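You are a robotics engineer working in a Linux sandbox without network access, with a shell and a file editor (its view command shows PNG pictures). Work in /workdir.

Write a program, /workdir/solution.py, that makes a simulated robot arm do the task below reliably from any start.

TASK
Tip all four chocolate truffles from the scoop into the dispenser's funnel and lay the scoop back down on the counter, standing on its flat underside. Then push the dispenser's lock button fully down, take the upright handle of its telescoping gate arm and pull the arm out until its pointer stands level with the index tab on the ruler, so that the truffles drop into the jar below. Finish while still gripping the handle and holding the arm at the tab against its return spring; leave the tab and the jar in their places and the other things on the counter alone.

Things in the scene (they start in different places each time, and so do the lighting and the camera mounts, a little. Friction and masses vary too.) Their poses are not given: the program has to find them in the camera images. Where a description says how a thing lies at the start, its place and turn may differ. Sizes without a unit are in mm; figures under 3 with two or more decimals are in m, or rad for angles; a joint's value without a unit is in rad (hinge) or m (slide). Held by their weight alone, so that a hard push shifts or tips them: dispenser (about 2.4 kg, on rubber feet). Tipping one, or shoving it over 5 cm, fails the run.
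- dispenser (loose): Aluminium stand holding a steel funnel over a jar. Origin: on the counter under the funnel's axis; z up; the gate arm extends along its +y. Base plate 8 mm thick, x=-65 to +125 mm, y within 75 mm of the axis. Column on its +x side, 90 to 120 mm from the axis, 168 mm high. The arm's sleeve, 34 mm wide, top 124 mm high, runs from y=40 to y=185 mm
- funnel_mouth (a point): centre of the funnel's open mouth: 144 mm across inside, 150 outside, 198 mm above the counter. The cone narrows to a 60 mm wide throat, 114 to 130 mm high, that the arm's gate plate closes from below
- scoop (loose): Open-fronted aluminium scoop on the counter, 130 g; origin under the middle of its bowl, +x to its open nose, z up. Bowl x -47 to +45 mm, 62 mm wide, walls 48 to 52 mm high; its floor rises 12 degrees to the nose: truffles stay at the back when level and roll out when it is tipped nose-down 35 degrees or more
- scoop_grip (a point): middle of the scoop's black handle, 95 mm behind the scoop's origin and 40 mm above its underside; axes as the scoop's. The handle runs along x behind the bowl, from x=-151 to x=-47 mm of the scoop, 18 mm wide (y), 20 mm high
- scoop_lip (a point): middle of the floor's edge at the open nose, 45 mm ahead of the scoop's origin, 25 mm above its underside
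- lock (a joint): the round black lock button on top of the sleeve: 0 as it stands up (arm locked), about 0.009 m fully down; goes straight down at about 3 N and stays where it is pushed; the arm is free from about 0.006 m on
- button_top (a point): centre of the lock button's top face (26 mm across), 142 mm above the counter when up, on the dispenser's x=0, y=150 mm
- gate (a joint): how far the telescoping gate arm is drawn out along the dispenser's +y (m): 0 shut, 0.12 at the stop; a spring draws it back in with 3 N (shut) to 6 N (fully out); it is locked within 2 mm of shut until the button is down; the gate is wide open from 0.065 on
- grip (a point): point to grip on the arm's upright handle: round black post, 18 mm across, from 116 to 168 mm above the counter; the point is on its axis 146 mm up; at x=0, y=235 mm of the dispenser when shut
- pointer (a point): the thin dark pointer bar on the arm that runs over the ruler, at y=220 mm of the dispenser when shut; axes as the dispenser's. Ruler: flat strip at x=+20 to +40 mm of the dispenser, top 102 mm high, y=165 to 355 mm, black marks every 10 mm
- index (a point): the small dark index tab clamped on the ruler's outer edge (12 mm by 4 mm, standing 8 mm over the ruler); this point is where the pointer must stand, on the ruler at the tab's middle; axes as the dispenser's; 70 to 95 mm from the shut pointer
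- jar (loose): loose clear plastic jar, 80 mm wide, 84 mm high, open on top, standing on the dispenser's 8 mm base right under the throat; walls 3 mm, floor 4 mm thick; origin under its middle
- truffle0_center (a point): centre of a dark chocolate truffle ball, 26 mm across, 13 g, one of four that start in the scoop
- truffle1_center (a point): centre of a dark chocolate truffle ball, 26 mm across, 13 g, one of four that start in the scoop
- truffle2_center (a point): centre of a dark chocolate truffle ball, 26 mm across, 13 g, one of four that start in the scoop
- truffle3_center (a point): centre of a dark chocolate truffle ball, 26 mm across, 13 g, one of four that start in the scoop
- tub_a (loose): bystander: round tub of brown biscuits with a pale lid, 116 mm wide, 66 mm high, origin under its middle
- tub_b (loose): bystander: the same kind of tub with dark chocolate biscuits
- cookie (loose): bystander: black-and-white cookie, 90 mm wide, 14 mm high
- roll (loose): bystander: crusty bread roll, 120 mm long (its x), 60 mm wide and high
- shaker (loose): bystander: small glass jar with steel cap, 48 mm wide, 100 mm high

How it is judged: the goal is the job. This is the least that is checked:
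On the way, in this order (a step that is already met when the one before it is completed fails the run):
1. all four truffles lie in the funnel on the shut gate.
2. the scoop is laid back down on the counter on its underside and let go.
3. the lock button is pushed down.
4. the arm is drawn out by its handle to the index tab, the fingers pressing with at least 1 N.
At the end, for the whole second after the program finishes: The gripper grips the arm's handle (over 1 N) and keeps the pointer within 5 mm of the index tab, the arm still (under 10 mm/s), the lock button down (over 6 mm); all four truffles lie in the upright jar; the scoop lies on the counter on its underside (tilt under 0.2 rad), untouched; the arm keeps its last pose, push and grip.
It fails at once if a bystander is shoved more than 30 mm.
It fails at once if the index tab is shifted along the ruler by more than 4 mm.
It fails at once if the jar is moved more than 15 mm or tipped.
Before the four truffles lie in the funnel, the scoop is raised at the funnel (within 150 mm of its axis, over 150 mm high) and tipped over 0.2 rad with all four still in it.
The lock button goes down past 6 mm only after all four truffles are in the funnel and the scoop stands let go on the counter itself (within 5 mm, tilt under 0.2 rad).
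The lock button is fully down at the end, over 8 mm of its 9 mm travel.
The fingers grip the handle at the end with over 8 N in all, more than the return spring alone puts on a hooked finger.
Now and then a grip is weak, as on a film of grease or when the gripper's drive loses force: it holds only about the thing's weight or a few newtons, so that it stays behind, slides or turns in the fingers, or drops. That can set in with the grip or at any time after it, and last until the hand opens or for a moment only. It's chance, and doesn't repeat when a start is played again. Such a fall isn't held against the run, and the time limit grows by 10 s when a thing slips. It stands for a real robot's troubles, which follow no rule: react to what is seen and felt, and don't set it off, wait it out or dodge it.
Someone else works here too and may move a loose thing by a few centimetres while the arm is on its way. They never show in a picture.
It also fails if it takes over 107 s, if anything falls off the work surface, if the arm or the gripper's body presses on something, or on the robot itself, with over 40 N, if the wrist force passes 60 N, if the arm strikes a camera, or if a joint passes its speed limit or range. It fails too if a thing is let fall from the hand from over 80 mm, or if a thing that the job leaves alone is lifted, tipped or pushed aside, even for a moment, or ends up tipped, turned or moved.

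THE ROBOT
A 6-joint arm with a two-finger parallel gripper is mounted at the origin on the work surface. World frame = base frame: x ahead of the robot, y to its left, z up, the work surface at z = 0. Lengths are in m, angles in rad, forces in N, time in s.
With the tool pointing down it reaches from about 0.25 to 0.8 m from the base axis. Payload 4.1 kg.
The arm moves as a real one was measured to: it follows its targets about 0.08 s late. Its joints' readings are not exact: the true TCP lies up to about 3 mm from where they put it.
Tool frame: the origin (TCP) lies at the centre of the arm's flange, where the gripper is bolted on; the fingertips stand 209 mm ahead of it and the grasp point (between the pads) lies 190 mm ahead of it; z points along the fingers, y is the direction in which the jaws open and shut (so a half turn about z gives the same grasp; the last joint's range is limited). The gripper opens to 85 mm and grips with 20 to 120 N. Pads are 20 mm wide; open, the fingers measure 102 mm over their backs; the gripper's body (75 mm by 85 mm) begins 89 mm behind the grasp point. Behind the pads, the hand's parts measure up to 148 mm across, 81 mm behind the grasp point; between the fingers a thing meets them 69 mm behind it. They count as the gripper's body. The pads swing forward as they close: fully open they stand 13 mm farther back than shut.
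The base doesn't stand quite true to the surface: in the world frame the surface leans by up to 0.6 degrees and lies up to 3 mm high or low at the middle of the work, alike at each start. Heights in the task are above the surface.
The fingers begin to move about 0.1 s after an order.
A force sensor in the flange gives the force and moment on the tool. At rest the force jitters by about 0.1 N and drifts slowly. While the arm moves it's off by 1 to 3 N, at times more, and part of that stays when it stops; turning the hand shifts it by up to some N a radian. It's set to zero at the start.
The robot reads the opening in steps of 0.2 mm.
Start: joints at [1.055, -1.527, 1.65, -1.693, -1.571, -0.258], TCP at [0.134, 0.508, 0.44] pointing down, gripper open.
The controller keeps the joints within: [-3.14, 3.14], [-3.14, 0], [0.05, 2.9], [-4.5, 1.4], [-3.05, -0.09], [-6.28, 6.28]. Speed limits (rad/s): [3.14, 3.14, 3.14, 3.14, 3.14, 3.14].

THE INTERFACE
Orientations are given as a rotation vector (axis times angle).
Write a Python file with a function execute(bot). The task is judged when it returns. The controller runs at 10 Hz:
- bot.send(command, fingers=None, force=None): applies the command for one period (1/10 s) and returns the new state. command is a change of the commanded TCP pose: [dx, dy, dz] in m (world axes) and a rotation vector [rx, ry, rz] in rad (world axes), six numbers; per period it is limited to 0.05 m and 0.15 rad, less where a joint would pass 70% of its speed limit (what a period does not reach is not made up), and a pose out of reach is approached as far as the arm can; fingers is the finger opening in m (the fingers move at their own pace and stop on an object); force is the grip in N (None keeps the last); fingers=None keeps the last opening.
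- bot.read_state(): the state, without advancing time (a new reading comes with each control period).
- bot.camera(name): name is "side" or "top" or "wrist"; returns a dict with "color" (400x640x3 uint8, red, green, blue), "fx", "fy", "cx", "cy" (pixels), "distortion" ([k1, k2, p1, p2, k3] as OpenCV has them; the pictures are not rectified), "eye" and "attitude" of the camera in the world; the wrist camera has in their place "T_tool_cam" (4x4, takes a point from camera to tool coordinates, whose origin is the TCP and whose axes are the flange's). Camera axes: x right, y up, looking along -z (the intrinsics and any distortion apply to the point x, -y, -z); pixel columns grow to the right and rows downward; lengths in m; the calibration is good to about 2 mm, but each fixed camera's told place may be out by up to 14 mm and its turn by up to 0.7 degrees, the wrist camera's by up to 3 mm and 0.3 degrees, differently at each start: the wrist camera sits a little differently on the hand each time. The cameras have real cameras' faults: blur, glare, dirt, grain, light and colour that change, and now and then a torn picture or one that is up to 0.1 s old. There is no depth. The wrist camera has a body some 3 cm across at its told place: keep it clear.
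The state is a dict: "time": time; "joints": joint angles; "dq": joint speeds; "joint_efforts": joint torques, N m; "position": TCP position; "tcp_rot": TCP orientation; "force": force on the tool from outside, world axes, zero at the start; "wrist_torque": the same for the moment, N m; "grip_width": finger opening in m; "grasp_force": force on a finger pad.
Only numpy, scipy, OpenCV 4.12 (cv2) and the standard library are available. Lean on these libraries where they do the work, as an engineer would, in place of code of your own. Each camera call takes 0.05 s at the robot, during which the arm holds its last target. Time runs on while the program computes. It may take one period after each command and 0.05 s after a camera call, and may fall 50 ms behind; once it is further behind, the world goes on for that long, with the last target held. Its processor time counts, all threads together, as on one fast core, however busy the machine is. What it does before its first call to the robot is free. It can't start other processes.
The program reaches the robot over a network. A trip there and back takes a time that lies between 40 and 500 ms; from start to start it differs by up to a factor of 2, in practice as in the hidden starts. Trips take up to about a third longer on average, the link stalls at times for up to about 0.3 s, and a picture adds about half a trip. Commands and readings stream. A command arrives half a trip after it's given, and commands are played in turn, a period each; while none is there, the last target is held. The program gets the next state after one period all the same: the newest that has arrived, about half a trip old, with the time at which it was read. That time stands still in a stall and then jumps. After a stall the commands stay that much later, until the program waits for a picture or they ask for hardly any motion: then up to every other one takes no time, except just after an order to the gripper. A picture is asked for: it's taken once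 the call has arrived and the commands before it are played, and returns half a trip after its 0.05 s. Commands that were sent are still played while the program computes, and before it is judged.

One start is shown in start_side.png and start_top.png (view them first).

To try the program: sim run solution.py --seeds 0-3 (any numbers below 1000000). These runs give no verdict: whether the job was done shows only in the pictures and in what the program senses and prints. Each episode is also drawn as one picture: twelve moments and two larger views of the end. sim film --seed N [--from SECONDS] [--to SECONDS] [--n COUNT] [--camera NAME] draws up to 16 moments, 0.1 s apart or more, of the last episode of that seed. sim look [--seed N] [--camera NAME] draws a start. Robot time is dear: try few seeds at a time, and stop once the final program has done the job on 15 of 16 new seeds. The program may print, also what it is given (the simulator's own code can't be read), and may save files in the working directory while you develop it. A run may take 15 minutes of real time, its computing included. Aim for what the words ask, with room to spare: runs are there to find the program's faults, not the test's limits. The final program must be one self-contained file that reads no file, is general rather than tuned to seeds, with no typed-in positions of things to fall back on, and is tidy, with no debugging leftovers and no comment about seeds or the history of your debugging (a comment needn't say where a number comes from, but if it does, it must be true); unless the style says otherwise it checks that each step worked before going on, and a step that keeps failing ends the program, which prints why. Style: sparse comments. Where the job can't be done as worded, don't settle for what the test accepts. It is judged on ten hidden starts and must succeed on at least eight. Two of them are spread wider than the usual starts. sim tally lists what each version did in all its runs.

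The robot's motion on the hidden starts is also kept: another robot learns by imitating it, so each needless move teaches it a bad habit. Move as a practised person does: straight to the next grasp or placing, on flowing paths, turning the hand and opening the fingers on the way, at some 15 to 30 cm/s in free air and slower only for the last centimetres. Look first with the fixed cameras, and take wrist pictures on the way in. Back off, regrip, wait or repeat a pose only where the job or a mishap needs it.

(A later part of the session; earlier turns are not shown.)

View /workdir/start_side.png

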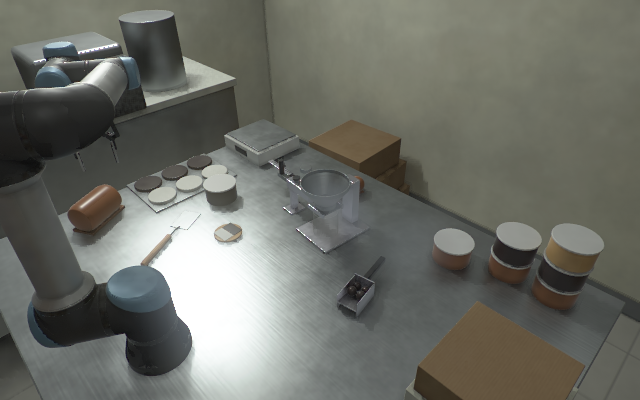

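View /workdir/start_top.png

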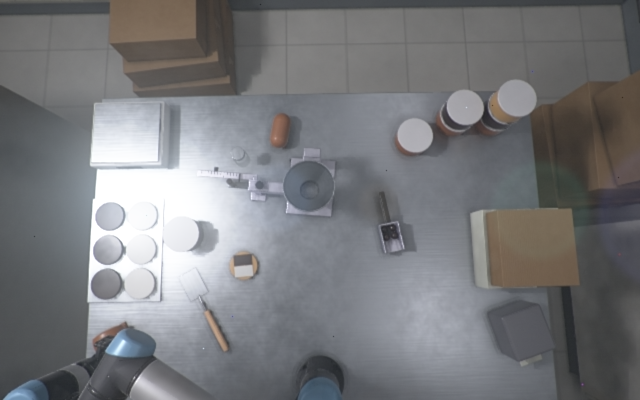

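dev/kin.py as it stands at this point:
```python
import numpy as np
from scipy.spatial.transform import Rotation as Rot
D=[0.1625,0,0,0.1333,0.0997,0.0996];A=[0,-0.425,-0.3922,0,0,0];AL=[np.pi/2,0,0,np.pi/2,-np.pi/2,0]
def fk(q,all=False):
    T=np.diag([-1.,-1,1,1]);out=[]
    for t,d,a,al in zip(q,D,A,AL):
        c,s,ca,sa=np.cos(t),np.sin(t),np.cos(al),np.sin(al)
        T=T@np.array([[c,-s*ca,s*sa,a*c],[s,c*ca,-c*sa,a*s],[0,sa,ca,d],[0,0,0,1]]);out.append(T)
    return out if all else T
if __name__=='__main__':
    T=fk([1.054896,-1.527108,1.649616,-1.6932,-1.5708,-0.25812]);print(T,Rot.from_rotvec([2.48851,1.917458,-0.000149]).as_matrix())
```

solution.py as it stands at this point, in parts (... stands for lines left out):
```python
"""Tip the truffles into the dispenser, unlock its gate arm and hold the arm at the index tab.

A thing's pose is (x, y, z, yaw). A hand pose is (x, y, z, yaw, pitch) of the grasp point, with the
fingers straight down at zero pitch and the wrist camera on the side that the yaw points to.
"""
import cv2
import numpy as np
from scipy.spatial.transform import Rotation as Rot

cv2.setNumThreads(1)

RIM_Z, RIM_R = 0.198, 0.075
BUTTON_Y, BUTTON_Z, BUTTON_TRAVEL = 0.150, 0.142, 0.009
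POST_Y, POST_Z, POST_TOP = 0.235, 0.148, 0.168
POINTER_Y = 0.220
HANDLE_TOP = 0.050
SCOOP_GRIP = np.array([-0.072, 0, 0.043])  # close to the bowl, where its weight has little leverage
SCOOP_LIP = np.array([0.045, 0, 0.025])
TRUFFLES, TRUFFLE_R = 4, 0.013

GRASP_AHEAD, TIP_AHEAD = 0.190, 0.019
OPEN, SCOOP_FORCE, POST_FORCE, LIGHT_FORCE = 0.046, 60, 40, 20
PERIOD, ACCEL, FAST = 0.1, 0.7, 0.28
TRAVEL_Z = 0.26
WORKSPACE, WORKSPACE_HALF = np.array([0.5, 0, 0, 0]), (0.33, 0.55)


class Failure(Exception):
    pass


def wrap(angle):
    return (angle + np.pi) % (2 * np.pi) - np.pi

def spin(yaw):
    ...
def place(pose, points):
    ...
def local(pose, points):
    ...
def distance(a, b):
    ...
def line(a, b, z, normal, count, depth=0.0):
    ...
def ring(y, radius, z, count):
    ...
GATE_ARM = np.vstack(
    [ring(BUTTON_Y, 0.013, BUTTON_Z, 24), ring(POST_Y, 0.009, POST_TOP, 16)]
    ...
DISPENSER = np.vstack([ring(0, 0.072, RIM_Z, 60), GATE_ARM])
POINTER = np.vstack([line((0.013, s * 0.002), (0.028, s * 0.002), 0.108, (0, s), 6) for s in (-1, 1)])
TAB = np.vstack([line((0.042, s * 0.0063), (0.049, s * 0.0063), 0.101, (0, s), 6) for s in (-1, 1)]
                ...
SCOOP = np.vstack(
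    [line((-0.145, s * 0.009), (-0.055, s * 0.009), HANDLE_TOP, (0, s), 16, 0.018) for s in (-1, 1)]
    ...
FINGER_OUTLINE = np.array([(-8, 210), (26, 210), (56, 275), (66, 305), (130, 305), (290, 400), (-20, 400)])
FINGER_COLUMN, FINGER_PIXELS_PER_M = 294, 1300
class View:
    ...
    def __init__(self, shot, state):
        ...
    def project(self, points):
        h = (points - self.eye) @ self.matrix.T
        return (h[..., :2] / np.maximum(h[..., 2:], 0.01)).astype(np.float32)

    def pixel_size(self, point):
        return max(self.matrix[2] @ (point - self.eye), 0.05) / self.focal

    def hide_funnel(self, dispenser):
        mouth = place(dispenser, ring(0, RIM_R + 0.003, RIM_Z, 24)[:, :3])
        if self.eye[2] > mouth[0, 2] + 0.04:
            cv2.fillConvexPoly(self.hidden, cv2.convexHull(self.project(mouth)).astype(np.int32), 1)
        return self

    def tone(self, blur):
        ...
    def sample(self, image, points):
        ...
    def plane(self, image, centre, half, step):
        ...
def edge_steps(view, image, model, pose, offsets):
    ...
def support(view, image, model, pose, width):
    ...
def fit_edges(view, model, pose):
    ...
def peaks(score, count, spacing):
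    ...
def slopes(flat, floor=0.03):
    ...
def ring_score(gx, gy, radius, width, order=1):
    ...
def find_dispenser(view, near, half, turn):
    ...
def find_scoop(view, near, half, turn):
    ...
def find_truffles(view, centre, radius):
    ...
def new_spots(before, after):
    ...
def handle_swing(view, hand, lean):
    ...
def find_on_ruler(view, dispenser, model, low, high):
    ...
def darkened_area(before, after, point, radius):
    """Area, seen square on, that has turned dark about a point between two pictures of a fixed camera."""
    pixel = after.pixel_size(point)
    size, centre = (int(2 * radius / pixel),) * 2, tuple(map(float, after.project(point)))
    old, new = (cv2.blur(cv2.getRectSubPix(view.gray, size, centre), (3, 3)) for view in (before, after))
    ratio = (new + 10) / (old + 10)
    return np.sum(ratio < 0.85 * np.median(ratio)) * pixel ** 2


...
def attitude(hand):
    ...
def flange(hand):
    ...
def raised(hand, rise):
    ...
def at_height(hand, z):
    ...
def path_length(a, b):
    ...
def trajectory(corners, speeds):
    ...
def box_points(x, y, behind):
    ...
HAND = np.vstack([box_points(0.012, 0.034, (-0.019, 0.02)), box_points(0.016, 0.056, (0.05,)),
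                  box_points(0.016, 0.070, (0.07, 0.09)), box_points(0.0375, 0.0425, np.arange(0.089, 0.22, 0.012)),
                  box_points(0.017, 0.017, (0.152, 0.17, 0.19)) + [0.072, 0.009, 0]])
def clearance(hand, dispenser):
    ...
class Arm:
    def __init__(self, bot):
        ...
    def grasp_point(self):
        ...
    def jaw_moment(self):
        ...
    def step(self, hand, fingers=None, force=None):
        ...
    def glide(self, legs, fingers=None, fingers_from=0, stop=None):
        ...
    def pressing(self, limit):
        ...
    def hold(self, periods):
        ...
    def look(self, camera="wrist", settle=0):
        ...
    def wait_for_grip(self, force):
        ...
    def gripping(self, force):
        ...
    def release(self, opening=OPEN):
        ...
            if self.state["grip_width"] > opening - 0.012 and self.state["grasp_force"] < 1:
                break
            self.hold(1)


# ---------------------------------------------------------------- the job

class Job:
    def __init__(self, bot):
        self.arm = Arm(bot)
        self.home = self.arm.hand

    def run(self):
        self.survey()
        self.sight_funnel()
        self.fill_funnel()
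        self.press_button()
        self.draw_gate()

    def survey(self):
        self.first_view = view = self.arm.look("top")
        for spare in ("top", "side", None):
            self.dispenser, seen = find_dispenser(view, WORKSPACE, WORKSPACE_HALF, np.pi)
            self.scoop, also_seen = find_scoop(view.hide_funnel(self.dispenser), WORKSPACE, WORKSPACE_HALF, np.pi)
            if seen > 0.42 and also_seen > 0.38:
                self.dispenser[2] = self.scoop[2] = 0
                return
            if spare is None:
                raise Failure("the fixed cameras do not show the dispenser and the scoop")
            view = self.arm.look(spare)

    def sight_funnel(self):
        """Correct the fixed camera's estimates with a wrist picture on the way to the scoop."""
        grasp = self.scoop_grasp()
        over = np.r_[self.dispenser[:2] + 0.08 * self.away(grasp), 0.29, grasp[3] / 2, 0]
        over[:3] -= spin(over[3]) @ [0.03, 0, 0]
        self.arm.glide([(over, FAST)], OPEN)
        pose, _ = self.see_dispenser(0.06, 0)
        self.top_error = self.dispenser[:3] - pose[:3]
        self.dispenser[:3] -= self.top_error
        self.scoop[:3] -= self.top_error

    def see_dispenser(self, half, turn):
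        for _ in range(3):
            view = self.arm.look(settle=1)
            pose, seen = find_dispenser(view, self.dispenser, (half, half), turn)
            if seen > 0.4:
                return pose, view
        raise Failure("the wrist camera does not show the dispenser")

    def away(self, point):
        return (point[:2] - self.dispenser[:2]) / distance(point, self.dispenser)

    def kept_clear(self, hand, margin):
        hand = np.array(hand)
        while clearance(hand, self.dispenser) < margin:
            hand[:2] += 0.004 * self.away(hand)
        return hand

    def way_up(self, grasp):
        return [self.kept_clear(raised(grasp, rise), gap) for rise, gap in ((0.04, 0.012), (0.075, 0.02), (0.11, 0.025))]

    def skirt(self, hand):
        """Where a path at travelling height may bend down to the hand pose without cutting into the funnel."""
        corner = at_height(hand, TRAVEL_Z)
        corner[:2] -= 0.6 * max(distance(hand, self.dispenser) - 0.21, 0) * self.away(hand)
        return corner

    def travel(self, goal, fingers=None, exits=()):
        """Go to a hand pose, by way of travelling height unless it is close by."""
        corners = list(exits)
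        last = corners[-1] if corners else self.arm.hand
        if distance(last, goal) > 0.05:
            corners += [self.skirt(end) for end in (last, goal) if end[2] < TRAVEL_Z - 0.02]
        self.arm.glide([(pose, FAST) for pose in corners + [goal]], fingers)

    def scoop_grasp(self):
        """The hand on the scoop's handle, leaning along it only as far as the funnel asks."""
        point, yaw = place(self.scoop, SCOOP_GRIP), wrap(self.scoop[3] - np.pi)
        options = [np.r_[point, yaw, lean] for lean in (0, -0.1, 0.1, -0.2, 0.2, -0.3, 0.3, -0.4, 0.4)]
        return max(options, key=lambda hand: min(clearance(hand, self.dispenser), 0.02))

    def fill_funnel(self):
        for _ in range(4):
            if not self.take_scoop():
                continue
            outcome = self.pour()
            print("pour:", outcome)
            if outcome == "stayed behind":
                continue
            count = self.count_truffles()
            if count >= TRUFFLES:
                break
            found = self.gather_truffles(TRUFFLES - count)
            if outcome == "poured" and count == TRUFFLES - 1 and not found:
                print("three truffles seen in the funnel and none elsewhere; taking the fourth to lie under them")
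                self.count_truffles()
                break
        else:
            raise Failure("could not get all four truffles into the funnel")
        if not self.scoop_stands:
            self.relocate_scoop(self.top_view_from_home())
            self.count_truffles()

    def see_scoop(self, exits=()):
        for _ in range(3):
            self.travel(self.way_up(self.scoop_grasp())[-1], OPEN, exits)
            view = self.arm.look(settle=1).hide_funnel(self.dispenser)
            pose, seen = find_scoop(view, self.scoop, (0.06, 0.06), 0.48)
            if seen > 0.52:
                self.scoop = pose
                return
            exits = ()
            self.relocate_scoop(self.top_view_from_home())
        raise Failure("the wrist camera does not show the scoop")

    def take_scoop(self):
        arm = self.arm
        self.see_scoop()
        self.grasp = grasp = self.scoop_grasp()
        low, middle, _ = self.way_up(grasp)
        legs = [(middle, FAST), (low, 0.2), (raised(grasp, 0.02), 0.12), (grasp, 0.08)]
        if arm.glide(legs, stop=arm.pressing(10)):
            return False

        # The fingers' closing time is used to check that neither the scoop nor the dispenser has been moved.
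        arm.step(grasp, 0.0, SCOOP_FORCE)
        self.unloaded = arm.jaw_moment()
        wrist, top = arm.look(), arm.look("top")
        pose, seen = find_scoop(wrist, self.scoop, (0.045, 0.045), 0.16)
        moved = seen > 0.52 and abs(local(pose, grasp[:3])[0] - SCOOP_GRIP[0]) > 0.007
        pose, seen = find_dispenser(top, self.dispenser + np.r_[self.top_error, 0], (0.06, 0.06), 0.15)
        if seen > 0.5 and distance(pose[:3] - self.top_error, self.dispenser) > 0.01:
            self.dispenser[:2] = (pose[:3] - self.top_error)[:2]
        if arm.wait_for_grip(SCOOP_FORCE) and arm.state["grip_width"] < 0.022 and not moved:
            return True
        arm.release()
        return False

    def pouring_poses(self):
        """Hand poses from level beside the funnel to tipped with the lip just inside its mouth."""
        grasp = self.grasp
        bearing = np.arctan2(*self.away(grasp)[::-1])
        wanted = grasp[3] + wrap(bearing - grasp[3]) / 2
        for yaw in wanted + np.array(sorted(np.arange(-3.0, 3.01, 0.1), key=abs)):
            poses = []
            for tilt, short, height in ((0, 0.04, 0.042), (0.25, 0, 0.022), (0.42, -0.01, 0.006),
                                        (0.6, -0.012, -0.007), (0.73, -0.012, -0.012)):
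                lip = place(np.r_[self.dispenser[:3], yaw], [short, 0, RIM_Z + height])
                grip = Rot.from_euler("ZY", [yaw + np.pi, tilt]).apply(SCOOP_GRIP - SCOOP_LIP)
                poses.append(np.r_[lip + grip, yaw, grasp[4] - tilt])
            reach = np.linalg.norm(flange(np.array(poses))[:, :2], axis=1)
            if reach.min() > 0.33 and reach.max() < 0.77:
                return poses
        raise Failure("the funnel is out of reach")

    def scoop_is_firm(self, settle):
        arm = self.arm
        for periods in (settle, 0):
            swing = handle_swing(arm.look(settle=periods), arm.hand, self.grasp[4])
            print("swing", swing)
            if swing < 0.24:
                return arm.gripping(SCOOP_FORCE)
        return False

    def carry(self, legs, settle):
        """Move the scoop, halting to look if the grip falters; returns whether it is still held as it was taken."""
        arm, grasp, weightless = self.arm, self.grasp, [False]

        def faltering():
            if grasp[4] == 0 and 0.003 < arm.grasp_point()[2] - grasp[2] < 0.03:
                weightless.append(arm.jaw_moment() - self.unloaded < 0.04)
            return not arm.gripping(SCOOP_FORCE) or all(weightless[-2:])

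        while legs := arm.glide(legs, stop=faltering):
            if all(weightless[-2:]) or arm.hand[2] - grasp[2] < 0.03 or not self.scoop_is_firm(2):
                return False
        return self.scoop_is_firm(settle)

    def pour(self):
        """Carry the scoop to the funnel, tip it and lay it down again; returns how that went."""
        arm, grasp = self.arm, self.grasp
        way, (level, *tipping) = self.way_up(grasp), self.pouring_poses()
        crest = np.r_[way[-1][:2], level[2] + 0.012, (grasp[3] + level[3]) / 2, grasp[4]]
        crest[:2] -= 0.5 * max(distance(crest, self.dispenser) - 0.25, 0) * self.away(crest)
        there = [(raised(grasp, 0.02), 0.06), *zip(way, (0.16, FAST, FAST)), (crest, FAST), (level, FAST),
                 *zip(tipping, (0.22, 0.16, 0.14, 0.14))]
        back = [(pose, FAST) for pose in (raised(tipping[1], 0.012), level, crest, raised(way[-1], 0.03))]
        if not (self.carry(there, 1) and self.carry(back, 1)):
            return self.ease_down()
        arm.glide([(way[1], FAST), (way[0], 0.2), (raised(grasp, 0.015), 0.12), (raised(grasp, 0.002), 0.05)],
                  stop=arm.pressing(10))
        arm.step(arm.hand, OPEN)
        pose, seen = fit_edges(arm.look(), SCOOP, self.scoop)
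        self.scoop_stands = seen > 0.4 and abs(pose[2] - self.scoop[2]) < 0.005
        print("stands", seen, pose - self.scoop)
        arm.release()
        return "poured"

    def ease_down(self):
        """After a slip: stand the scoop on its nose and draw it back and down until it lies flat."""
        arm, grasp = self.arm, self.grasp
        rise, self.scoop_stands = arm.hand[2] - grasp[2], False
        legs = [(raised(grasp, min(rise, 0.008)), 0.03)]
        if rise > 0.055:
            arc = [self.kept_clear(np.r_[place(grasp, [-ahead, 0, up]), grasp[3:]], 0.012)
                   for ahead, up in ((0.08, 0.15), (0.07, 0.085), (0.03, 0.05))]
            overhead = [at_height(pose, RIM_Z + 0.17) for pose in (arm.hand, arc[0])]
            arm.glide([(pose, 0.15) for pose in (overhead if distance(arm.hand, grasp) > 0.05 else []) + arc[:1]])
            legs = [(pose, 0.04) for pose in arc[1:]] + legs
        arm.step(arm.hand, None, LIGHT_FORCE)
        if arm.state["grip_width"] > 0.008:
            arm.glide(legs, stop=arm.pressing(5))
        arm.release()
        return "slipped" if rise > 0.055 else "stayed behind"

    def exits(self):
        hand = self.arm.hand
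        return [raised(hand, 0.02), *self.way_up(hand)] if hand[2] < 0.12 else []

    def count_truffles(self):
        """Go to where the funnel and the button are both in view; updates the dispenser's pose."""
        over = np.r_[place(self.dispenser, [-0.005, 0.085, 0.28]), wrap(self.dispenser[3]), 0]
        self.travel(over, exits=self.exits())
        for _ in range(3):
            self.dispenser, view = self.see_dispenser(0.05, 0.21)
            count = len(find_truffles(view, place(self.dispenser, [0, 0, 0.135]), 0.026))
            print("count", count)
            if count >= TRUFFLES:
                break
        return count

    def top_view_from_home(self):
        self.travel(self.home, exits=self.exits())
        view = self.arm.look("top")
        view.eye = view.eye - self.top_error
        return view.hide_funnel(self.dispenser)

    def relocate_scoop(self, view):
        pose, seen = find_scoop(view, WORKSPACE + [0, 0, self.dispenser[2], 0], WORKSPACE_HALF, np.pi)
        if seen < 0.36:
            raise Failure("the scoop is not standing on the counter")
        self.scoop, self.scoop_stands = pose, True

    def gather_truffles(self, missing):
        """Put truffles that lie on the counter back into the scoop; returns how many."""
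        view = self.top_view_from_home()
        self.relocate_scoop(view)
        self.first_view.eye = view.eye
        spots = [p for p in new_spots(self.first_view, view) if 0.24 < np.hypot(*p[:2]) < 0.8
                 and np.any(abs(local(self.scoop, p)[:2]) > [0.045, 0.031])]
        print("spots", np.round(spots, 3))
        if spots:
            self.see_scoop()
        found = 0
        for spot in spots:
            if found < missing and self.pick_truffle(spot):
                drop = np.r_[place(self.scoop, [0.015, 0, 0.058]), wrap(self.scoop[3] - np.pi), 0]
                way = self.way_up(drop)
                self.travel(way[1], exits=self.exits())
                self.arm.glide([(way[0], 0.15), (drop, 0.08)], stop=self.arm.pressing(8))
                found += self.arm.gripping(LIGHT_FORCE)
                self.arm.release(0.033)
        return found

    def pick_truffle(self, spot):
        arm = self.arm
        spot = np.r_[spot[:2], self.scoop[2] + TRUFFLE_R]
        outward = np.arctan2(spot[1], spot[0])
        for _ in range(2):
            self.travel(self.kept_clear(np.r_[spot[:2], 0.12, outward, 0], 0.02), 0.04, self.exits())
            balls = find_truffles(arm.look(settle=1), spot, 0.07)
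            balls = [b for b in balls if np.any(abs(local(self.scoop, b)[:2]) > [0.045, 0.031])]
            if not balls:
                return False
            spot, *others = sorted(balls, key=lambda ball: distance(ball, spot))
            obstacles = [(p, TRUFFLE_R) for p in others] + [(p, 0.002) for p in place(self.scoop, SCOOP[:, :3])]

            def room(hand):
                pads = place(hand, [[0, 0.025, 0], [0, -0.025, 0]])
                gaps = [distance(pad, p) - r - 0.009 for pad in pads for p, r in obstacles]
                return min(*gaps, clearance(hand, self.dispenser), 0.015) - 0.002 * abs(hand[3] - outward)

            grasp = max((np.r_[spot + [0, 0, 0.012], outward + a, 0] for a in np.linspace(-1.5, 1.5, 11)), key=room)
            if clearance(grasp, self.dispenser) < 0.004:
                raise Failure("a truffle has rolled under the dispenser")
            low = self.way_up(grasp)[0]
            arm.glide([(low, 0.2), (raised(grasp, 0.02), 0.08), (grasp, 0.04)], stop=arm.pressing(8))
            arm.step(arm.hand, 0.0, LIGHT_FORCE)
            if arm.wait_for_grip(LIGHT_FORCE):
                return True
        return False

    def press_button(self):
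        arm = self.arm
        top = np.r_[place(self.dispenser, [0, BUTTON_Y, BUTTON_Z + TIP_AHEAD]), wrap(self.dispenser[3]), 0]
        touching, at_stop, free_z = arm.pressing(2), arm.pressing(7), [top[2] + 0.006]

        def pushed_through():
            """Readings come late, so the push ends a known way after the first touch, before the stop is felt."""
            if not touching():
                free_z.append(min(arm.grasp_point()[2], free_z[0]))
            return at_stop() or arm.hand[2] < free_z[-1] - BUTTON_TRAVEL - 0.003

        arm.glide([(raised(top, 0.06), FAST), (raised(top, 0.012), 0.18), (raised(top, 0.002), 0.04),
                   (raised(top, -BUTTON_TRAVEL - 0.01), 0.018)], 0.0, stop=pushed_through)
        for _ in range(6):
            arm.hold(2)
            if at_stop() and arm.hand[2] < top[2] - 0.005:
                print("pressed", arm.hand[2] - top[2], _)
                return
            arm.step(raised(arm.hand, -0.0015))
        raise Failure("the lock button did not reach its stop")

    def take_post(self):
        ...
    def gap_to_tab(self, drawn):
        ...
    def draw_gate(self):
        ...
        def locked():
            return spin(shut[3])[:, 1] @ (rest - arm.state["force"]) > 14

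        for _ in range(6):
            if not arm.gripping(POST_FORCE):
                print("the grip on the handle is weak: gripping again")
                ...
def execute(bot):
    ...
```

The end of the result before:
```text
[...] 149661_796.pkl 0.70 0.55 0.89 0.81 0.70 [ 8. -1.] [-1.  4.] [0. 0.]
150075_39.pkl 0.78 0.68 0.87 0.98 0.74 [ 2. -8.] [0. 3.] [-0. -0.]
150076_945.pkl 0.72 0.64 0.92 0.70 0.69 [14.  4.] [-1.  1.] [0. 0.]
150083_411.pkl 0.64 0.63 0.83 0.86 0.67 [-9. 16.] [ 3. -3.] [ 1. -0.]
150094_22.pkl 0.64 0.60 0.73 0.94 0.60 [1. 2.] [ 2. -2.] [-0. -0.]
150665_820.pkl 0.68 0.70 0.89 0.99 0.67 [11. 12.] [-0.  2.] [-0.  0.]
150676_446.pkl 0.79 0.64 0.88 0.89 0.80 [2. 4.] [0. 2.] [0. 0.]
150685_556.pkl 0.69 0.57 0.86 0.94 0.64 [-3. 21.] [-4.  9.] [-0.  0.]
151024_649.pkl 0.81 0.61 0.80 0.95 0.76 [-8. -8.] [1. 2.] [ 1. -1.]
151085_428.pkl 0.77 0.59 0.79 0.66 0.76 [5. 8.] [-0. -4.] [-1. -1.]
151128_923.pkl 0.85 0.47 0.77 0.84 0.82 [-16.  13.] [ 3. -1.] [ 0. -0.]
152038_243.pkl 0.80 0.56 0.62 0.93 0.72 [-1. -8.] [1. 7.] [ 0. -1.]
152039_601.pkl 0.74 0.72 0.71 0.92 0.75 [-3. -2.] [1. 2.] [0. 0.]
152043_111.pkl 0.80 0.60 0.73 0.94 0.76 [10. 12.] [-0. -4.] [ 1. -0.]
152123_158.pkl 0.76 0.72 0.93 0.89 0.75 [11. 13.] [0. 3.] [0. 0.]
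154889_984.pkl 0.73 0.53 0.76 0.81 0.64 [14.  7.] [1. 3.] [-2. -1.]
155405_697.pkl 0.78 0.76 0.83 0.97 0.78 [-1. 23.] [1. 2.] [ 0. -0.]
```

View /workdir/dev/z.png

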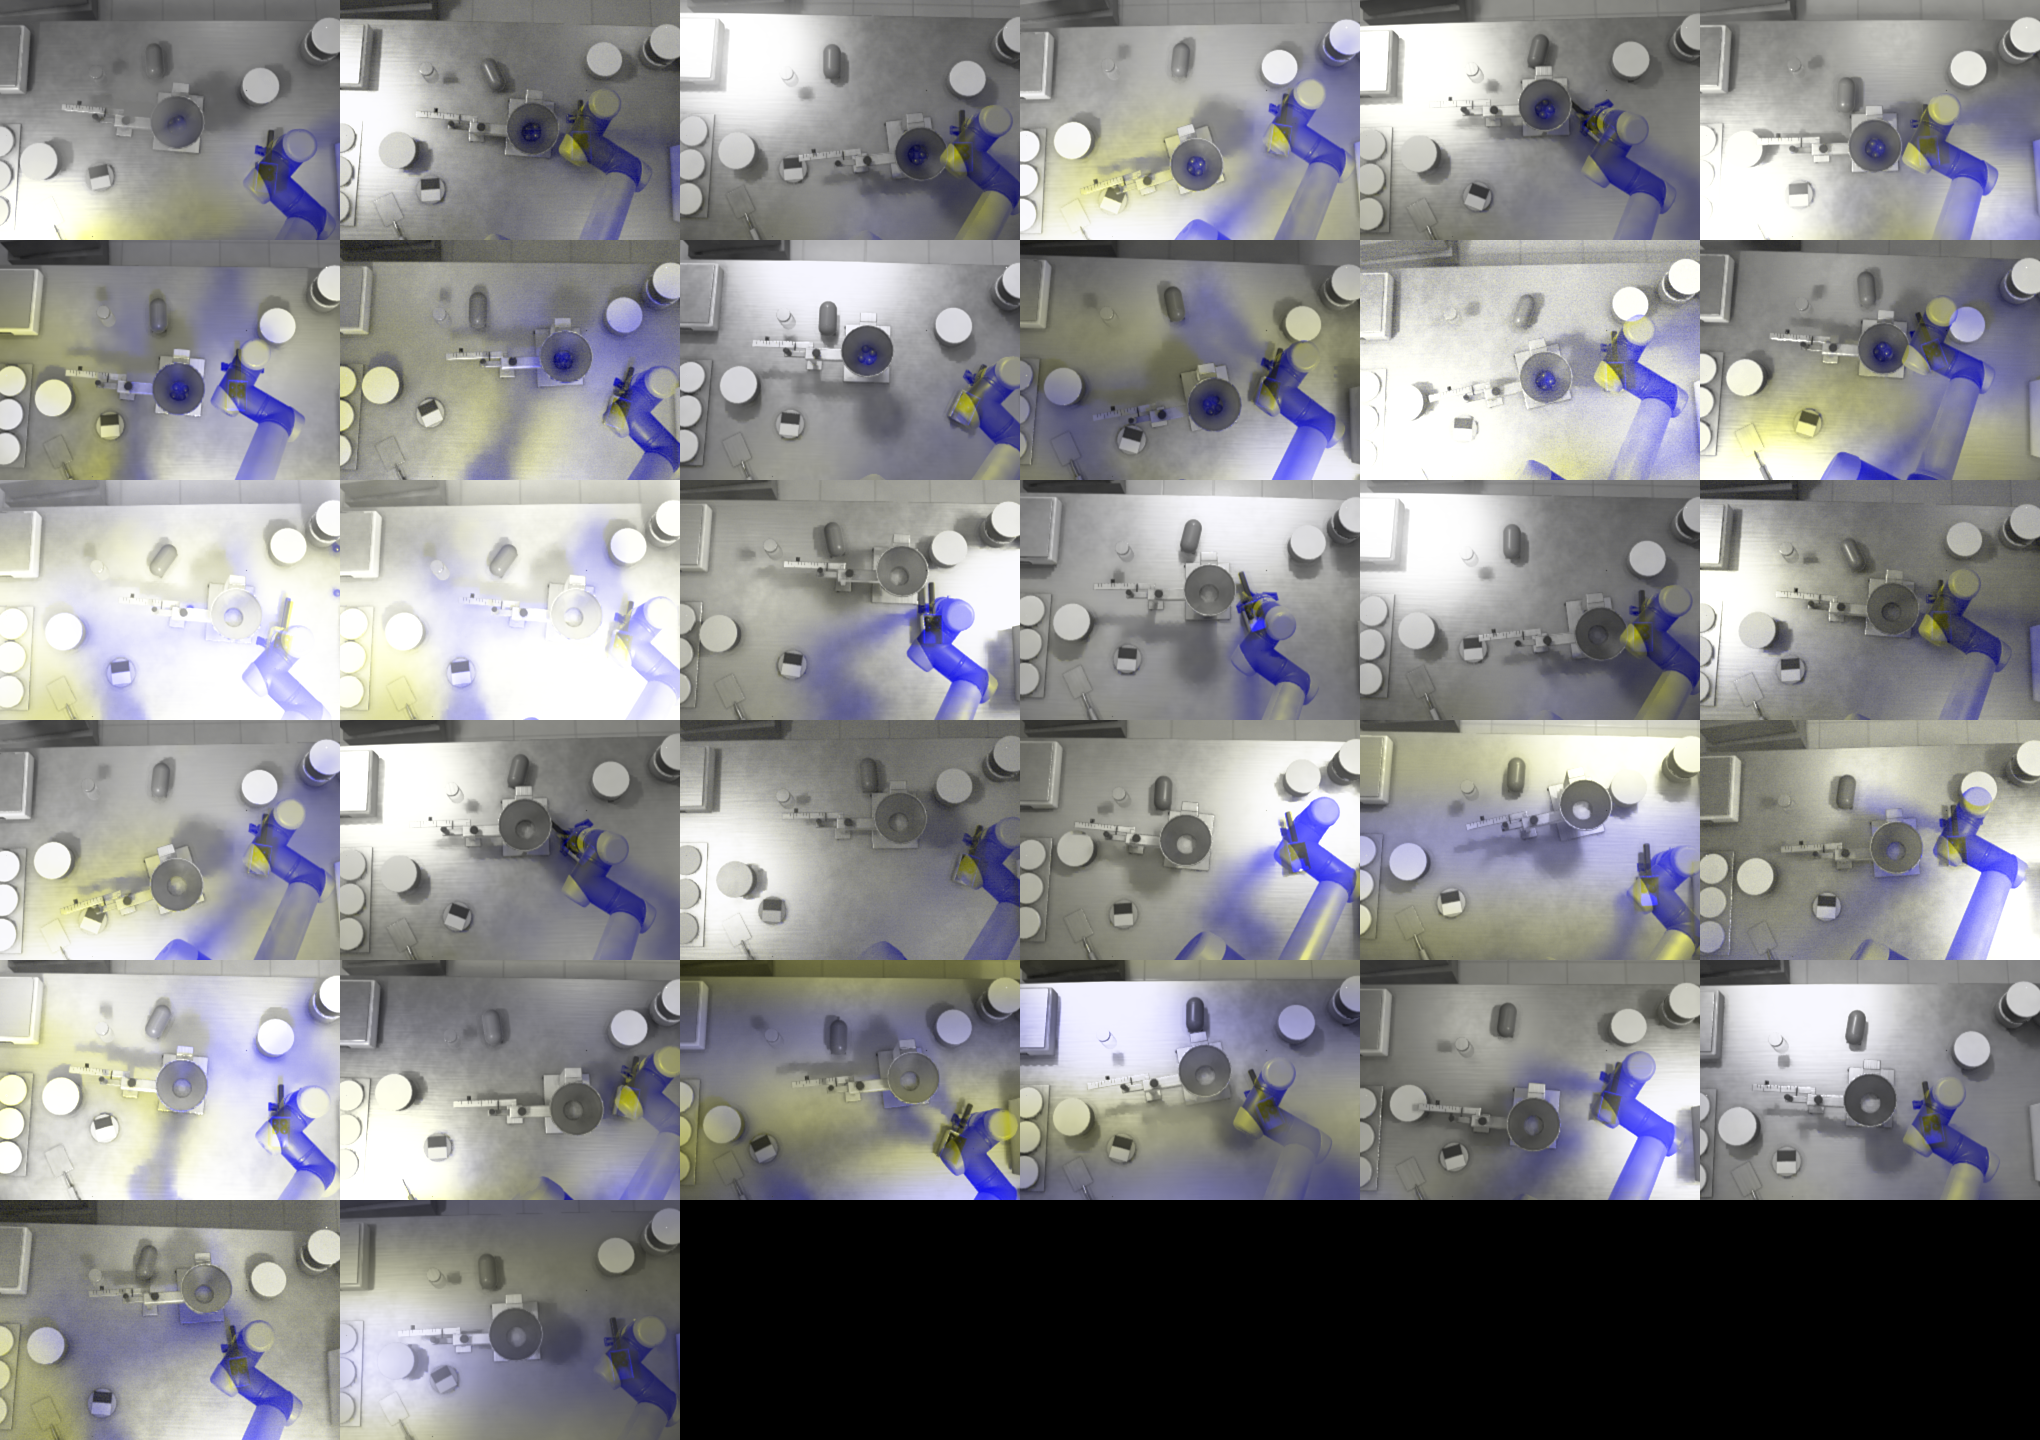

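```bash
cd /workdir; python3 - <<'E'
s=open('solution.py').read()
s=s.replace('''    ratio = (new + 10) / (old + 10)
    return np.sum(ratio < 0.85 * np.median(ratio)) * pixel ** 2
''','''    old *= np.median(new / (old + 1))
    return np.sum(old - new > np.minimum(0.15 * old, 12)) * pixel ** 2


def clutter(view, pose):
    """The strength of the picture's edges on the patch of counter that a scoop laid at the pose would need."""
    x, y = np.meshgrid(np.linspace(-0.18, 0.10, 94), np.linspace(-0.06, 0.06, 41))
    tones = view.sample(view.tone(1.5), place(pose, np.dstack([x, y, np.zeros_like(x)])))
    return np.percentile(np.nan_to_num(np.hypot(*np.gradient(tones)), nan=1.0), 99)
''')
a=s.index("class Job:");b=s.index("    def press_button")
s=s[:a]+'''class Job:
    def __init__(self, bot):
        self.arm = Arm(bot)
        self.home = self.arm.hand

    def run(self):
        self.survey()
        self.sight_funnel()
        self.scoop[:3] -= self.top_error
        self.fill_funnel()
        self.press_button()
        self.draw_gate()

    def away(self, point):
        return (point[:2] - self.dispenser[:2]) / distance(point, self.dispenser)

    def kept_clear(self, hand, margin):
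        hand = np.array(hand)
        while clearance(hand, self.dispenser) < margin:
            hand[:2] += 0.004 * self.away(hand)
        return hand

    def way_up(self, hand):
        return [self.kept_clear(raised(hand, rise), gap) for rise, gap in ((0.04, 0.012), (0.075, 0.02), (0.11, 0.025))]

    def skirt(self, hand):
        """Where a path at travelling height may bend down to the hand pose without cutting into the funnel."""
        corner = at_height(hand, TRAVEL_Z)
        corner[:2] -= 0.6 * max(distance(hand, self.dispenser) - 0.21, 0) * self.away(hand)
        return corner

    def travel(self, goal, fingers=None):
        """Go to a hand pose: up from the counter, then straight, or over the dispenser if it is in the way."""
        start, corners = self.arm.hand, []
        if start[2] < 0.11:
            corners = [raised(start, 0.02), *self.way_up(start)]
            start = corners[-1]
        if min(clearance(hand, self.dispenser) for hand in np.linspace(start, goal, 16)) < 0.019:
            corners += [self.skirt(end) for end in (start, goal) if end[2] < TRAVEL_Z - 0.02]
        self.arm.glide([(pose, FAST) for pose in corners + [goal]], fingers)

    def survey(self):
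        self.first_view = view = self.arm.look("top")
        for spare in ("top", "side", None):
            self.dispenser, seen = find_dispenser(view, WORKSPACE, WORKSPACE_HALF, np.pi)
            self.scoop, also_seen = find_scoop(view.hide_funnel(self.dispenser), WORKSPACE, WORKSPACE_HALF, np.pi)
            if seen > 0.42 and also_seen > 0.38:
                break
            if spare is None:
                raise Failure("the fixed cameras do not show the dispenser and the scoop")
            view = self.arm.look(spare)
        self.dispenser[2] = self.scoop[2] = 0
        self.dispenser_from_top = self.dispenser.copy()

    def sight_funnel(self):
        """Correct the fixed camera's estimate with a wrist picture on the way to the scoop."""
        grasp = self.scoop_grasp()
        over = np.r_[self.dispenser[:2] + 0.08 * self.away(grasp), 0.29, grasp[3] / 2, 0]
        over[:3] -= spin(over[3]) @ [0.03, 0, 0]
        self.travel(over, OPEN)
        self.dispenser[:3] = self.see_dispenser(0)[0][:3]
        self.top_error = (self.dispenser_from_top - self.dispenser)[:3]

    def see_dispenser(self, turn):
        for _ in range(3):
            view = self.arm.look(settle=1)
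            pose, seen = find_dispenser(view, self.dispenser, (0.06, 0.06), turn)
            if seen > 0.42:
                return pose, view
        raise Failure("the wrist camera does not show the dispenser")

    def see_scoop(self):
        for _ in range(3):
            self.travel(self.way_up(self.scoop_grasp())[-1], OPEN)
            for _ in range(2):
                view = self.arm.look(settle=1).hide_funnel(self.dispenser)
                pose, seen = find_scoop(view, self.scoop, (0.06, 0.06), 0.48)
                if seen > 0.5:
                    self.scoop = pose
                    return
            self.scoop, seen = find_scoop(self.top_view_from_home(), WORKSPACE, WORKSPACE_HALF, np.pi)
            if seen < 0.36:
                break
        raise Failure("the scoop is not to be seen standing on the counter")

    def top_view_from_home(self):
        self.travel(self.home)
        return self.arm.look("top").shifted(-self.top_error).hide_funnel(self.dispenser)

    def count_truffles(self):
        """Look from where the funnel's throat and the button are both in view; updates the dispenser's pose."""
        self.travel(np.r_[place(self.dispenser, [-0.005, 0.085, 0.28]), wrap(self.dispenser[3]), 0])
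        for _ in range(2):
            self.dispenser, view = self.see_dispenser(0.21)
            count = len(find_truffles(view, place(self.dispenser, [0, 0, 0.135]), 0.026))
            if count >= TRUFFLES:
                break
        return count

    def fill_funnel(self):
        for _ in range(5):
            if not self.take_scoop():
                continue
            outcome = self.pour()
            print("Scoop:", outcome)
            if outcome == "stayed behind":
                continue
            count = self.count_truffles()
            if count >= TRUFFLES:
                return
            if not self.gather_truffles(TRUFFLES - count) and outcome == "emptied":
                if self.count_truffles() < TRUFFLES - 1:
                    raise Failure("truffles are missing from the funnel and not to be found on the counter")
                print("No truffle on the counter: one that is not seen in the funnel must lie under the others.")
                return
        raise Failure("could not get all four truffles into the funnel")

    def scoop_grasp(self):
        """The hand on the scoop's handle, leaning along it only as far as the funnel asks."""
        point, yaw = place(self.scoop, SCOOP_GRIP), wrap(self.scoop[3] - np.pi)
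        options = [np.r_[point, yaw, lean] for lean in (0, -0.1, 0.1, -0.2, 0.2, -0.3, 0.3, -0.4, 0.4)]
        return max(options, key=lambda hand: min(clearance(hand, self.dispenser), 0.02))

    def take_scoop(self):
        arm = self.arm
        self.see_scoop()
        self.grasp = grasp = self.scoop_grasp()
        low, middle, _ = self.way_up(grasp)
        if arm.glide([(middle, FAST), (low, 0.2), (raised(grasp, 0.02), 0.12), (grasp, 0.08)], stop=arm.pressing(10)):
            return False

        # While the fingers close, check that nobody has moved the scoop or the dispenser.
        arm.step(grasp, 0.0, SCOOP_FORCE)
        self.unloaded_moment = arm.jaw_moment()
        wrist, top = arm.look(), arm.look("top")
        pose, seen = find_scoop(wrist, self.scoop, (0.045, 0.045), 0.16)
        off_grip = seen > 0.5 and abs(local(pose, grasp[:3])[0] - SCOOP_GRIP[0]) > 0.007
        pose, seen = find_dispenser(top, self.dispenser_from_top, (0.06, 0.06), 0.15)
        moved = seen > 0.5 and distance(pose, self.dispenser_from_top) > 0.01
        if arm.wait_for_grip(SCOOP_FORCE) and arm.state["grip_width"] < 0.022 and not (off_grip or moved):
            return True
        arm.release()
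        if moved:
            self.dispenser_from_top, self.dispenser = pose, pose - np.r_[self.top_error, 0]
            self.sight_funnel()
        return False

    def pouring_poses(self):
        """Hand poses from level beside the funnel to tipped with the lip just inside its mouth."""
        grasp = self.grasp
        bearing = np.arctan2(*self.away(grasp)[::-1])
        wanted = grasp[3] + wrap(bearing - grasp[3]) / 2
        for yaw in wanted + np.array(sorted(np.arange(-3.0, 3.01, 0.1), key=abs)):
            poses = []
            for tilt, short, height in POUR:
                lip = place(np.r_[self.dispenser[:3], yaw], [short, 0, RIM_Z + height])
                grip = Rot.from_euler("ZY", [yaw + np.pi, tilt]).apply(SCOOP_GRIP - SCOOP_LIP)
                poses.append(np.r_[lip + grip, yaw, grasp[4] - tilt])
            reach = np.linalg.norm(flange(np.array(poses))[:, :2], axis=1)
            if reach.min() > 0.33 and reach.max() < 0.77:
                return poses
        raise Failure("the funnel is out of reach")

    def scoop_is_firm(self, settle):
        arm = self.arm
        unswung = any(handle_swing(arm.look(settle=n), arm.hand, self.grasp[4]) < 0.24 for n in (settle, 0))
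        return unswung and arm.gripping(SCOOP_FORCE)

    def carry(self, legs):
        """Move the scoop, halting to look if the grip falters; returns whether it is still held as it was taken."""
        arm, grasp, weightless = self.arm, self.grasp, [False]

        def faltering():
            if grasp[4] == 0 and 0.003 < arm.grasp_point()[2] - grasp[2] < 0.03:
                weightless.append(arm.jaw_moment() - self.unloaded_moment < 0.04)
            return not arm.gripping(SCOOP_FORCE) or all(weightless[-2:])

        while legs := arm.glide(legs, stop=faltering):
            if all(weightless[-2:]) or arm.hand[2] - grasp[2] < SPILL_RISE or not self.scoop_is_firm(2):
                return False
        return self.scoop_is_firm(1)

    def pour(self):
        """Carry the scoop to the funnel, tip it and lay it down again; returns how that went."""
        arm, grasp = self.arm, self.grasp
        way, (level, *tipping) = self.way_up(grasp), self.pouring_poses()
        crest = np.r_[way[-1][:2], level[2] + 0.012, (grasp[3] + level[3]) / 2, grasp[4]]
        crest[:2] -= 0.5 * max(distance(crest, self.dispenser) - 0.25, 0) * self.away(crest)
        if not self.carry([(raised(grasp, 0.02), 0.06), *zip(way, (0.16, FAST, FAST)), (crest, FAST), (level, FAST),
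                           *zip(tipping, (0.22, 0.16, 0.14, 0.14))]):
            if arm.hand[2] - grasp[2] < SPILL_RISE:
                self.let_down([(raised(grasp, min(arm.hand[2] - grasp[2], 0.008)), 0.03)])
                return "stayed behind"
            if distance(arm.hand, self.dispenser) > 0.13:
                self.scoop = self.free_place()
            self.ease_down()
            return "slipped"
        if not self.carry([(pose, FAST) for pose in (raised(tipping[1], 0.012), level, crest, raised(way[-1], 0.03))]):
            self.ease_down()
            return "emptied"
        arm.glide([(way[1], FAST), (way[0], 0.2), (raised(grasp, 0.015), 0.12), (raised(grasp, 0.002), 0.05)],
                  stop=arm.pressing(10))
        arm.step(arm.hand, OPEN)
        pose, seen = fit_edges(arm.look(), SCOOP, self.scoop)
        arm.release()
        if seen < 0.4 or abs(pose[2] - self.scoop[2]) > 0.005:
            self.see_scoop()
        return "emptied"

    def free_place(self):
        """A bare place for the scoop, to the side of where spilled truffles roll."""
        view = self.first_view.shifted(-self.top_error)
        poses = [np.r_[place(self.scoop, [ahead, aside, 0]), self.scoop[3]]
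                 for ahead in (0.03, 0.09, 0.15) for aside in (-0.16, -0.11, 0.11, 0.16)]
        poses = [p for p in poses if np.hypot(*p[:2]) > 0.32 and distance(place(p, SCOOP_GRIP), self.dispenser) > 0.19]
        return min(poses, key=lambda pose: clutter(view, pose), default=self.scoop)

    def ease_down(self):
        """Stand a scoop that hangs in the fingers on its nose, and draw it back and down until it lies flat."""
        arm, rest = self.arm, self.scoop_grasp()
        print("The scoop has slipped in the fingers: laying it down.")
        arc = [self.kept_clear(np.r_[place(rest, [-ahead, 0, up]), rest[3:]], 0.012)
               for ahead, up in ((0.09, 0.15), (0.08, 0.085), (0.04, 0.05), (0.01, 0.008))]
        height = RIM_Z + 0.17 if distance(arm.hand, self.dispenser) < 0.2 and arm.hand[2] > RIM_Z else arc[0][2]
        arm.glide([(at_height(pose, max(height, pose[2])), 0.2) for pose in (arm.hand, arc[0])] + [(arc[0], 0.2)])
        self.let_down([(pose, 0.04) for pose in arc[1:]])
        self.see_scoop()

    def let_down(self, legs):
        arm = self.arm
        arm.step(arm.hand, None, LIGHT_FORCE)
        if arm.state["grip_width"] > 0.008:
            arm.glide(legs, stop=arm.pressing(5))
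        arm.release()

    def off_scoop(self, point):
        x, y, _ = local(self.scoop, point)
        return not (-0.165 < x < 0.047 and abs(y) < (0.033 if x > -0.05 else 0.018))

    def gather_truffles(self, missing):
        """Put truffles that lie on the counter back into the scoop; returns how many."""
        arm, found = self.arm, 0
        for spot in new_spots(self.first_view.shifted(-self.top_error), self.top_view_from_home()):
            if found < missing and 0.24 < np.hypot(*spot[:2]) < 0.8 and self.off_scoop(spot) and self.pick_truffle(spot):
                drop = np.r_[place(self.scoop, [0.012, 0.012 * (-1) ** found, 0.08]), wrap(self.scoop[3] - np.pi), 0]
                self.travel(self.way_up(drop)[0])
                arm.glide([(drop, 0.1)])
                found += arm.gripping(LIGHT_FORCE)
                arm.release(0.036)
        return found

    def pick_truffle(self, spot):
        arm, outward = self.arm, np.arctan2(spot[1], spot[0])
        spot = np.r_[spot[:2], self.scoop[2] + TRUFFLE_R]
        for _ in range(2):
            self.travel(self.kept_clear(np.r_[spot[:2], 0.125, outward, 0], 0.02), 0.04)
            balls = [ball for ball in find_truffles(arm.look(settle=1), spot, 0.07) if self.off_scoop(ball)]
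            if not balls:
                return False
            spot, *others = sorted(balls, key=lambda ball: distance(ball, spot))
            obstacles = [(p, TRUFFLE_R) for p in others] + [(p, 0.002) for p in place(self.scoop, SCOOP[:, :3])]

            def room(hand):
                pads = place(hand, [[0, 0.025, 0], [0, -0.025, 0]])
                gaps = [distance(pad, p) - radius - 0.009 for pad in pads for p, radius in obstacles]
                return min(*gaps, clearance(hand, self.dispenser), 0.015) - 0.002 * abs(hand[3] - outward)

            grasp = max((np.r_[spot + [0, 0, 0.012], outward + a, 0] for a in np.linspace(-1.5, 1.5, 11)), key=room)
            if clearance(grasp, self.dispenser) < 0.004:
                raise Failure("a truffle has rolled under the dispenser")
            legs = [(self.way_up(grasp)[1], 0.2), (raised(grasp, 0.025), 0.1), (grasp, 0.04)]
            if not arm.glide(legs, stop=arm.pressing(8)):
                arm.step(grasp, 0.0, LIGHT_FORCE)
                if arm.wait_for_grip(LIGHT_FORCE):
                    return True
        return False

'''+s[b:]
s=s.replace('''    def hide_funnel(self, dispenser):''','''    def shifted(self, offset):
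        view = copy.copy(self)
        view.eye = self.eye + offset
        return view

    def hide_funnel(self, dispenser):''').replace("import cv2\n","import copy\n\nimport cv2\n",1)
s=s.replace("TRAVEL_Z = 0.26\n","""TRAVEL_Z = 0.26
SPILL_RISE = 0.055  # below this lift, a scoop that swings onto its nose keeps its truffles
# The pour's stages: the scoop's tilt, and how far its lip is short of the funnel's axis and above the rim.
POUR = ((0, 0.04, 0.042), (0.25, 0, 0.022), (0.42, -0.01, 0.006), (0.6, -0.012, -0.007), (0.73, -0.012, -0.012))
""")
import re
s=re.sub(r'\n *print\("(pressed|ruler|area)".*','',s)
s=s.replace('"the grip on the handle is weak: gripping again"','"The grip on the handle is weak: gripping again."')
open('solution.py','w').write(s)
E
cat > dev/mock.py <<'E'
# kinematic check of the planned paths on many layouts: joint speeds/limits, hand and scoop clearance
import sys;sys.path[:0]=['.','dev']
import solution as S
from solution import *
from kin import fk
import io,contextlib
FIX=np.array([[0,1,0],[-1,0,0],[0,0,1.]])
LO=np.array([-3.14,-3.14,.05,-4.5,-3.05,-6.28]);HI=np.array([3.14,0,2.9,1.4,-.09,6.28])
class Bot:
    def __init__(s):
        s.q=np.array([1.054896,-1.527108,1.649616,-1.6932,-1.5708,-0.25812]);T=fk(s.q);s.p=T[:3,3];s.R=Rot.from_matrix(T[:3,:3]@FIX);s.w=.085;s.dq=0;s.err=0;s.lim=9;s.n=0;s.cmd=0
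    def read_state(s): return dict(position=s.p,tcp_rot=s.R.as_rotvec(),force=np.zeros(3),wrist_torque=np.zeros(3),grip_width=max(s.w,.015),grasp_force=60*(s.w==0),time=s.n*.1)
    def send(s,c,fingers=None,force=None):
        s.n+=1;s.p=s.p+c[:3];s.R=Rot.from_rotvec(c[3:])*s.R;q0=s.q.copy();s.cmd=max(s.cmd,np.linalg.norm(c[3:])/.15,np.linalg.norm(c[:3])/.05)
        if fingers is not None:s.w=fingers
        for _ in range(3):
            Ts=fk(s.q,True);T=Ts[-1];Fs=[np.eye(4)]+Ts[:-1]
            J=np.array([np.r_[np.cross(F[:3,2],T[:3,3]-F[:3,3]),F[:3,2]] for F in Fs]).T
            e=np.r_[s.p-T[:3,3],(s.R*Rot.from_matrix(T[:3,:3]@FIX).inv()).as_rotvec()];s.q=s.q+np.linalg.solve(J.T@J+1e-7*np.eye(6),J.T@e)
        s.err=max(s.err,abs(e).max());s.dq=max(s.dq,abs(s.q-q0).max()*10);s.lim=min(s.lim,(s.q-LO).min(),(HI-s.q).min());s.hook()
        return s.read_state()
BOWL=np.array([(x,y,z) for x in np.linspace(-.047,.045,12) for y in (-.031,0,.031) for z in (0,.025,.05)]+[(x,y,z) for x in np.linspace(-.151,-.05,8) for y in(-.009,.009) for z in (.03,.05)])
def shell(P,d):
    p=local(d,P);r=np.hypot(p[:,0],p[:,1]);a=np.array([.0315,.13]);f=np.array([.042,.068]);q=np.c_[r,p[:,2]]
    return np.linalg.norm(q-a-np.clip((q-a)@f/(f@f),0,1)[:,None]*f,axis=1).min()-.0015
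def run(d,c):
    b=Bot();j=Job(b);j.dispenser=d.copy();j.dispenser_from_top=d.copy();j.scoop=c.copy();m=dict(hand=9,scoop=9,pour=9);j.held=False
    def hook():
        h=j.arm.hand;m['hand']=min(m['hand'],clearance(h,d))
        if j.held and b.w==0:
            P=Rot.from_euler('ZY',[h[3]+np.pi,j.grasp[4]-h[4]]).apply(BOWL-SCOOP_GRIP)+h[:3];k='pour' if h[4]<j.grasp[4]-.1 else 'scoop';m[k]=min(m[k],shell(P,d))
    b.hook=hook
    class V:
        def hide_funnel(s,d):return s
    j.arm.look=lambda *a,**k:V();S.find_dispenser=lambda *a:(d.copy(),1);S.find_scoop=lambda *a:(c.copy(),1);S.fit_edges=lambda *a:(c.copy(),1);S.handle_swing=lambda *a:0;S.find_truffles=lambda *a:[0]*4
    j.arm.jaw_moment=lambda:1.*j.held
    j.sight_funnel();j.take_scoop();j.held=True;j.pour();j.held=False;j.count_truffles();b.hook=lambda:0
    j.arm.glide([(np.r_[place(d,[0,.33,.148]),d[3],0],.2)])
    return [m['hand'],m['scoop'],m['pour'],b.dq,b.err,b.lim,b.cmd,j.grasp[4],b.n*.1]
R=np.load('dev/R.npy');rng=np.random.default_rng(int(sys.argv[1]));out=[];cf=[]
np.set_printoptions(precision=3,suppress=True,linewidth=200)
while len(out)<60:
    if sys.argv[1] in '01': r=R[len(out)+60*int(sys.argv[1])];d=np.r_[r[:2],0,r[3]];c=np.r_[r[5:7],0,r[8]]
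    else:
        d=np.array([rng.uniform(.40,.73),rng.uniform(-.22,.13),0,rng.uniform(-.25,.45)]);c=np.array([rng.uniform(.3,.64),rng.uniform(-.44,-.1),0,np.pi+rng.uniform(-1,1)])
        p=local(d,place(c,BOWL))
        if np.any((p[:,0]>-.08)&(p[:,0]<.14)&(p[:,1]>-.09)): continue
    out.append(run(d,c));cf.append(np.r_[d,c])
out=np.array(out);print('hand scoop pour dq err lim cmd lean t\n',out.min(0),'\n',out.max(0))
for o,c in zip(out,cf):
    if o[0]<.011 or o[1]<.012 or o[2]<.007 or o[3]>2.1 or o[4]>1e-3 or o[5]<.05 or o[6]>.99: print(o,c)
E
for k in 0 1 2 3; do OMP_NUM_THREADS=1 python3 dev/mock.py $k > dev/mock$k.txt 2>&1 & done; wait; cat dev/mock?.txt
```

```text
hand scoop pour dq err lim cmd lean t
 [ 0.012  0.01   0.01   0.965  0.     0.646  0.629 -0.4   15.6  ] 
 [ 0.05   0.013  0.01   1.779  0.     0.994  0.777  0.    18.   ]
[ 0.017  0.01   0.01   1.775  0.     0.835  0.766 -0.3   16.3  ] [ 0.62  -0.012  0.     0.038  0.571 -0.189  0.     3.963]
hand scoop pour dq err lim cmd lean t
 [ 0.013  0.012  0.01   1.045  0.     0.445  0.628 -0.4   15.7  ] 
 [ 0.05   0.013  0.01   1.798  0.     1.008  0.777  0.    18.7  ]
[ 0.016  0.012  0.01   1.798  0.     0.445  0.697 -0.4   16.9  ] [ 0.47  -0.121  0.     0.009  0.406 -0.273  0.     3.481]
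hand scoop pour dq err lim cmd lean t
 [ 0.02   0.012  0.01   0.907  0.     0.377  0.629 -0.1   15.6  ] 
 [ 0.05   0.013  0.01   1.622  0.     0.941  0.777  0.    19.8  ]
[ 0.02   0.012  0.01   0.96   0.     0.811  0.645  0.    18.   ] [ 0.527  0.121  0.     0.164  0.56  -0.302  0.     2.534]
[ 0.05   0.012  0.01   0.99   0.     0.758  0.657  0.    17.2  ] [ 0.721 -0.099  0.     0.22   0.549 -0.35   0.     2.165]
[ 0.029  0.012  0.01   0.977  0.     0.789  0.64   0.    19.8  ] [ 0.524  0.126  0.     0.265  0.514 -0.436  0.     2.532]
hand scoop pour dq err lim cmd lean t
 [ 0.013  0.012  0.01   0.91   0.     0.353  0.63  -0.4   15.4  ] 
 [ 0.05   0.013  0.01   1.6    0.     0.941  0.776  0.    19.6  ]
[ 0.046  0.012  0.01   1.181  0.     0.743  0.645  0.    16.8  ] [ 0.456 -0.041  0.     0.033  0.526 -0.327  0.     2.536]
[ 0.046  0.012  0.01   1.351  0.     0.878  0.646  0.    17.1  ] [ 0.537 -0.134  0.    -0.094  0.521 -0.424  0.     2.631]
[ 0.023  0.012  0.01   1.575  0.     0.613  0.776  0.    18.8  ] [ 0.717  0.115  0.     0.042  0.46  -0.347  0.     3.317]
```

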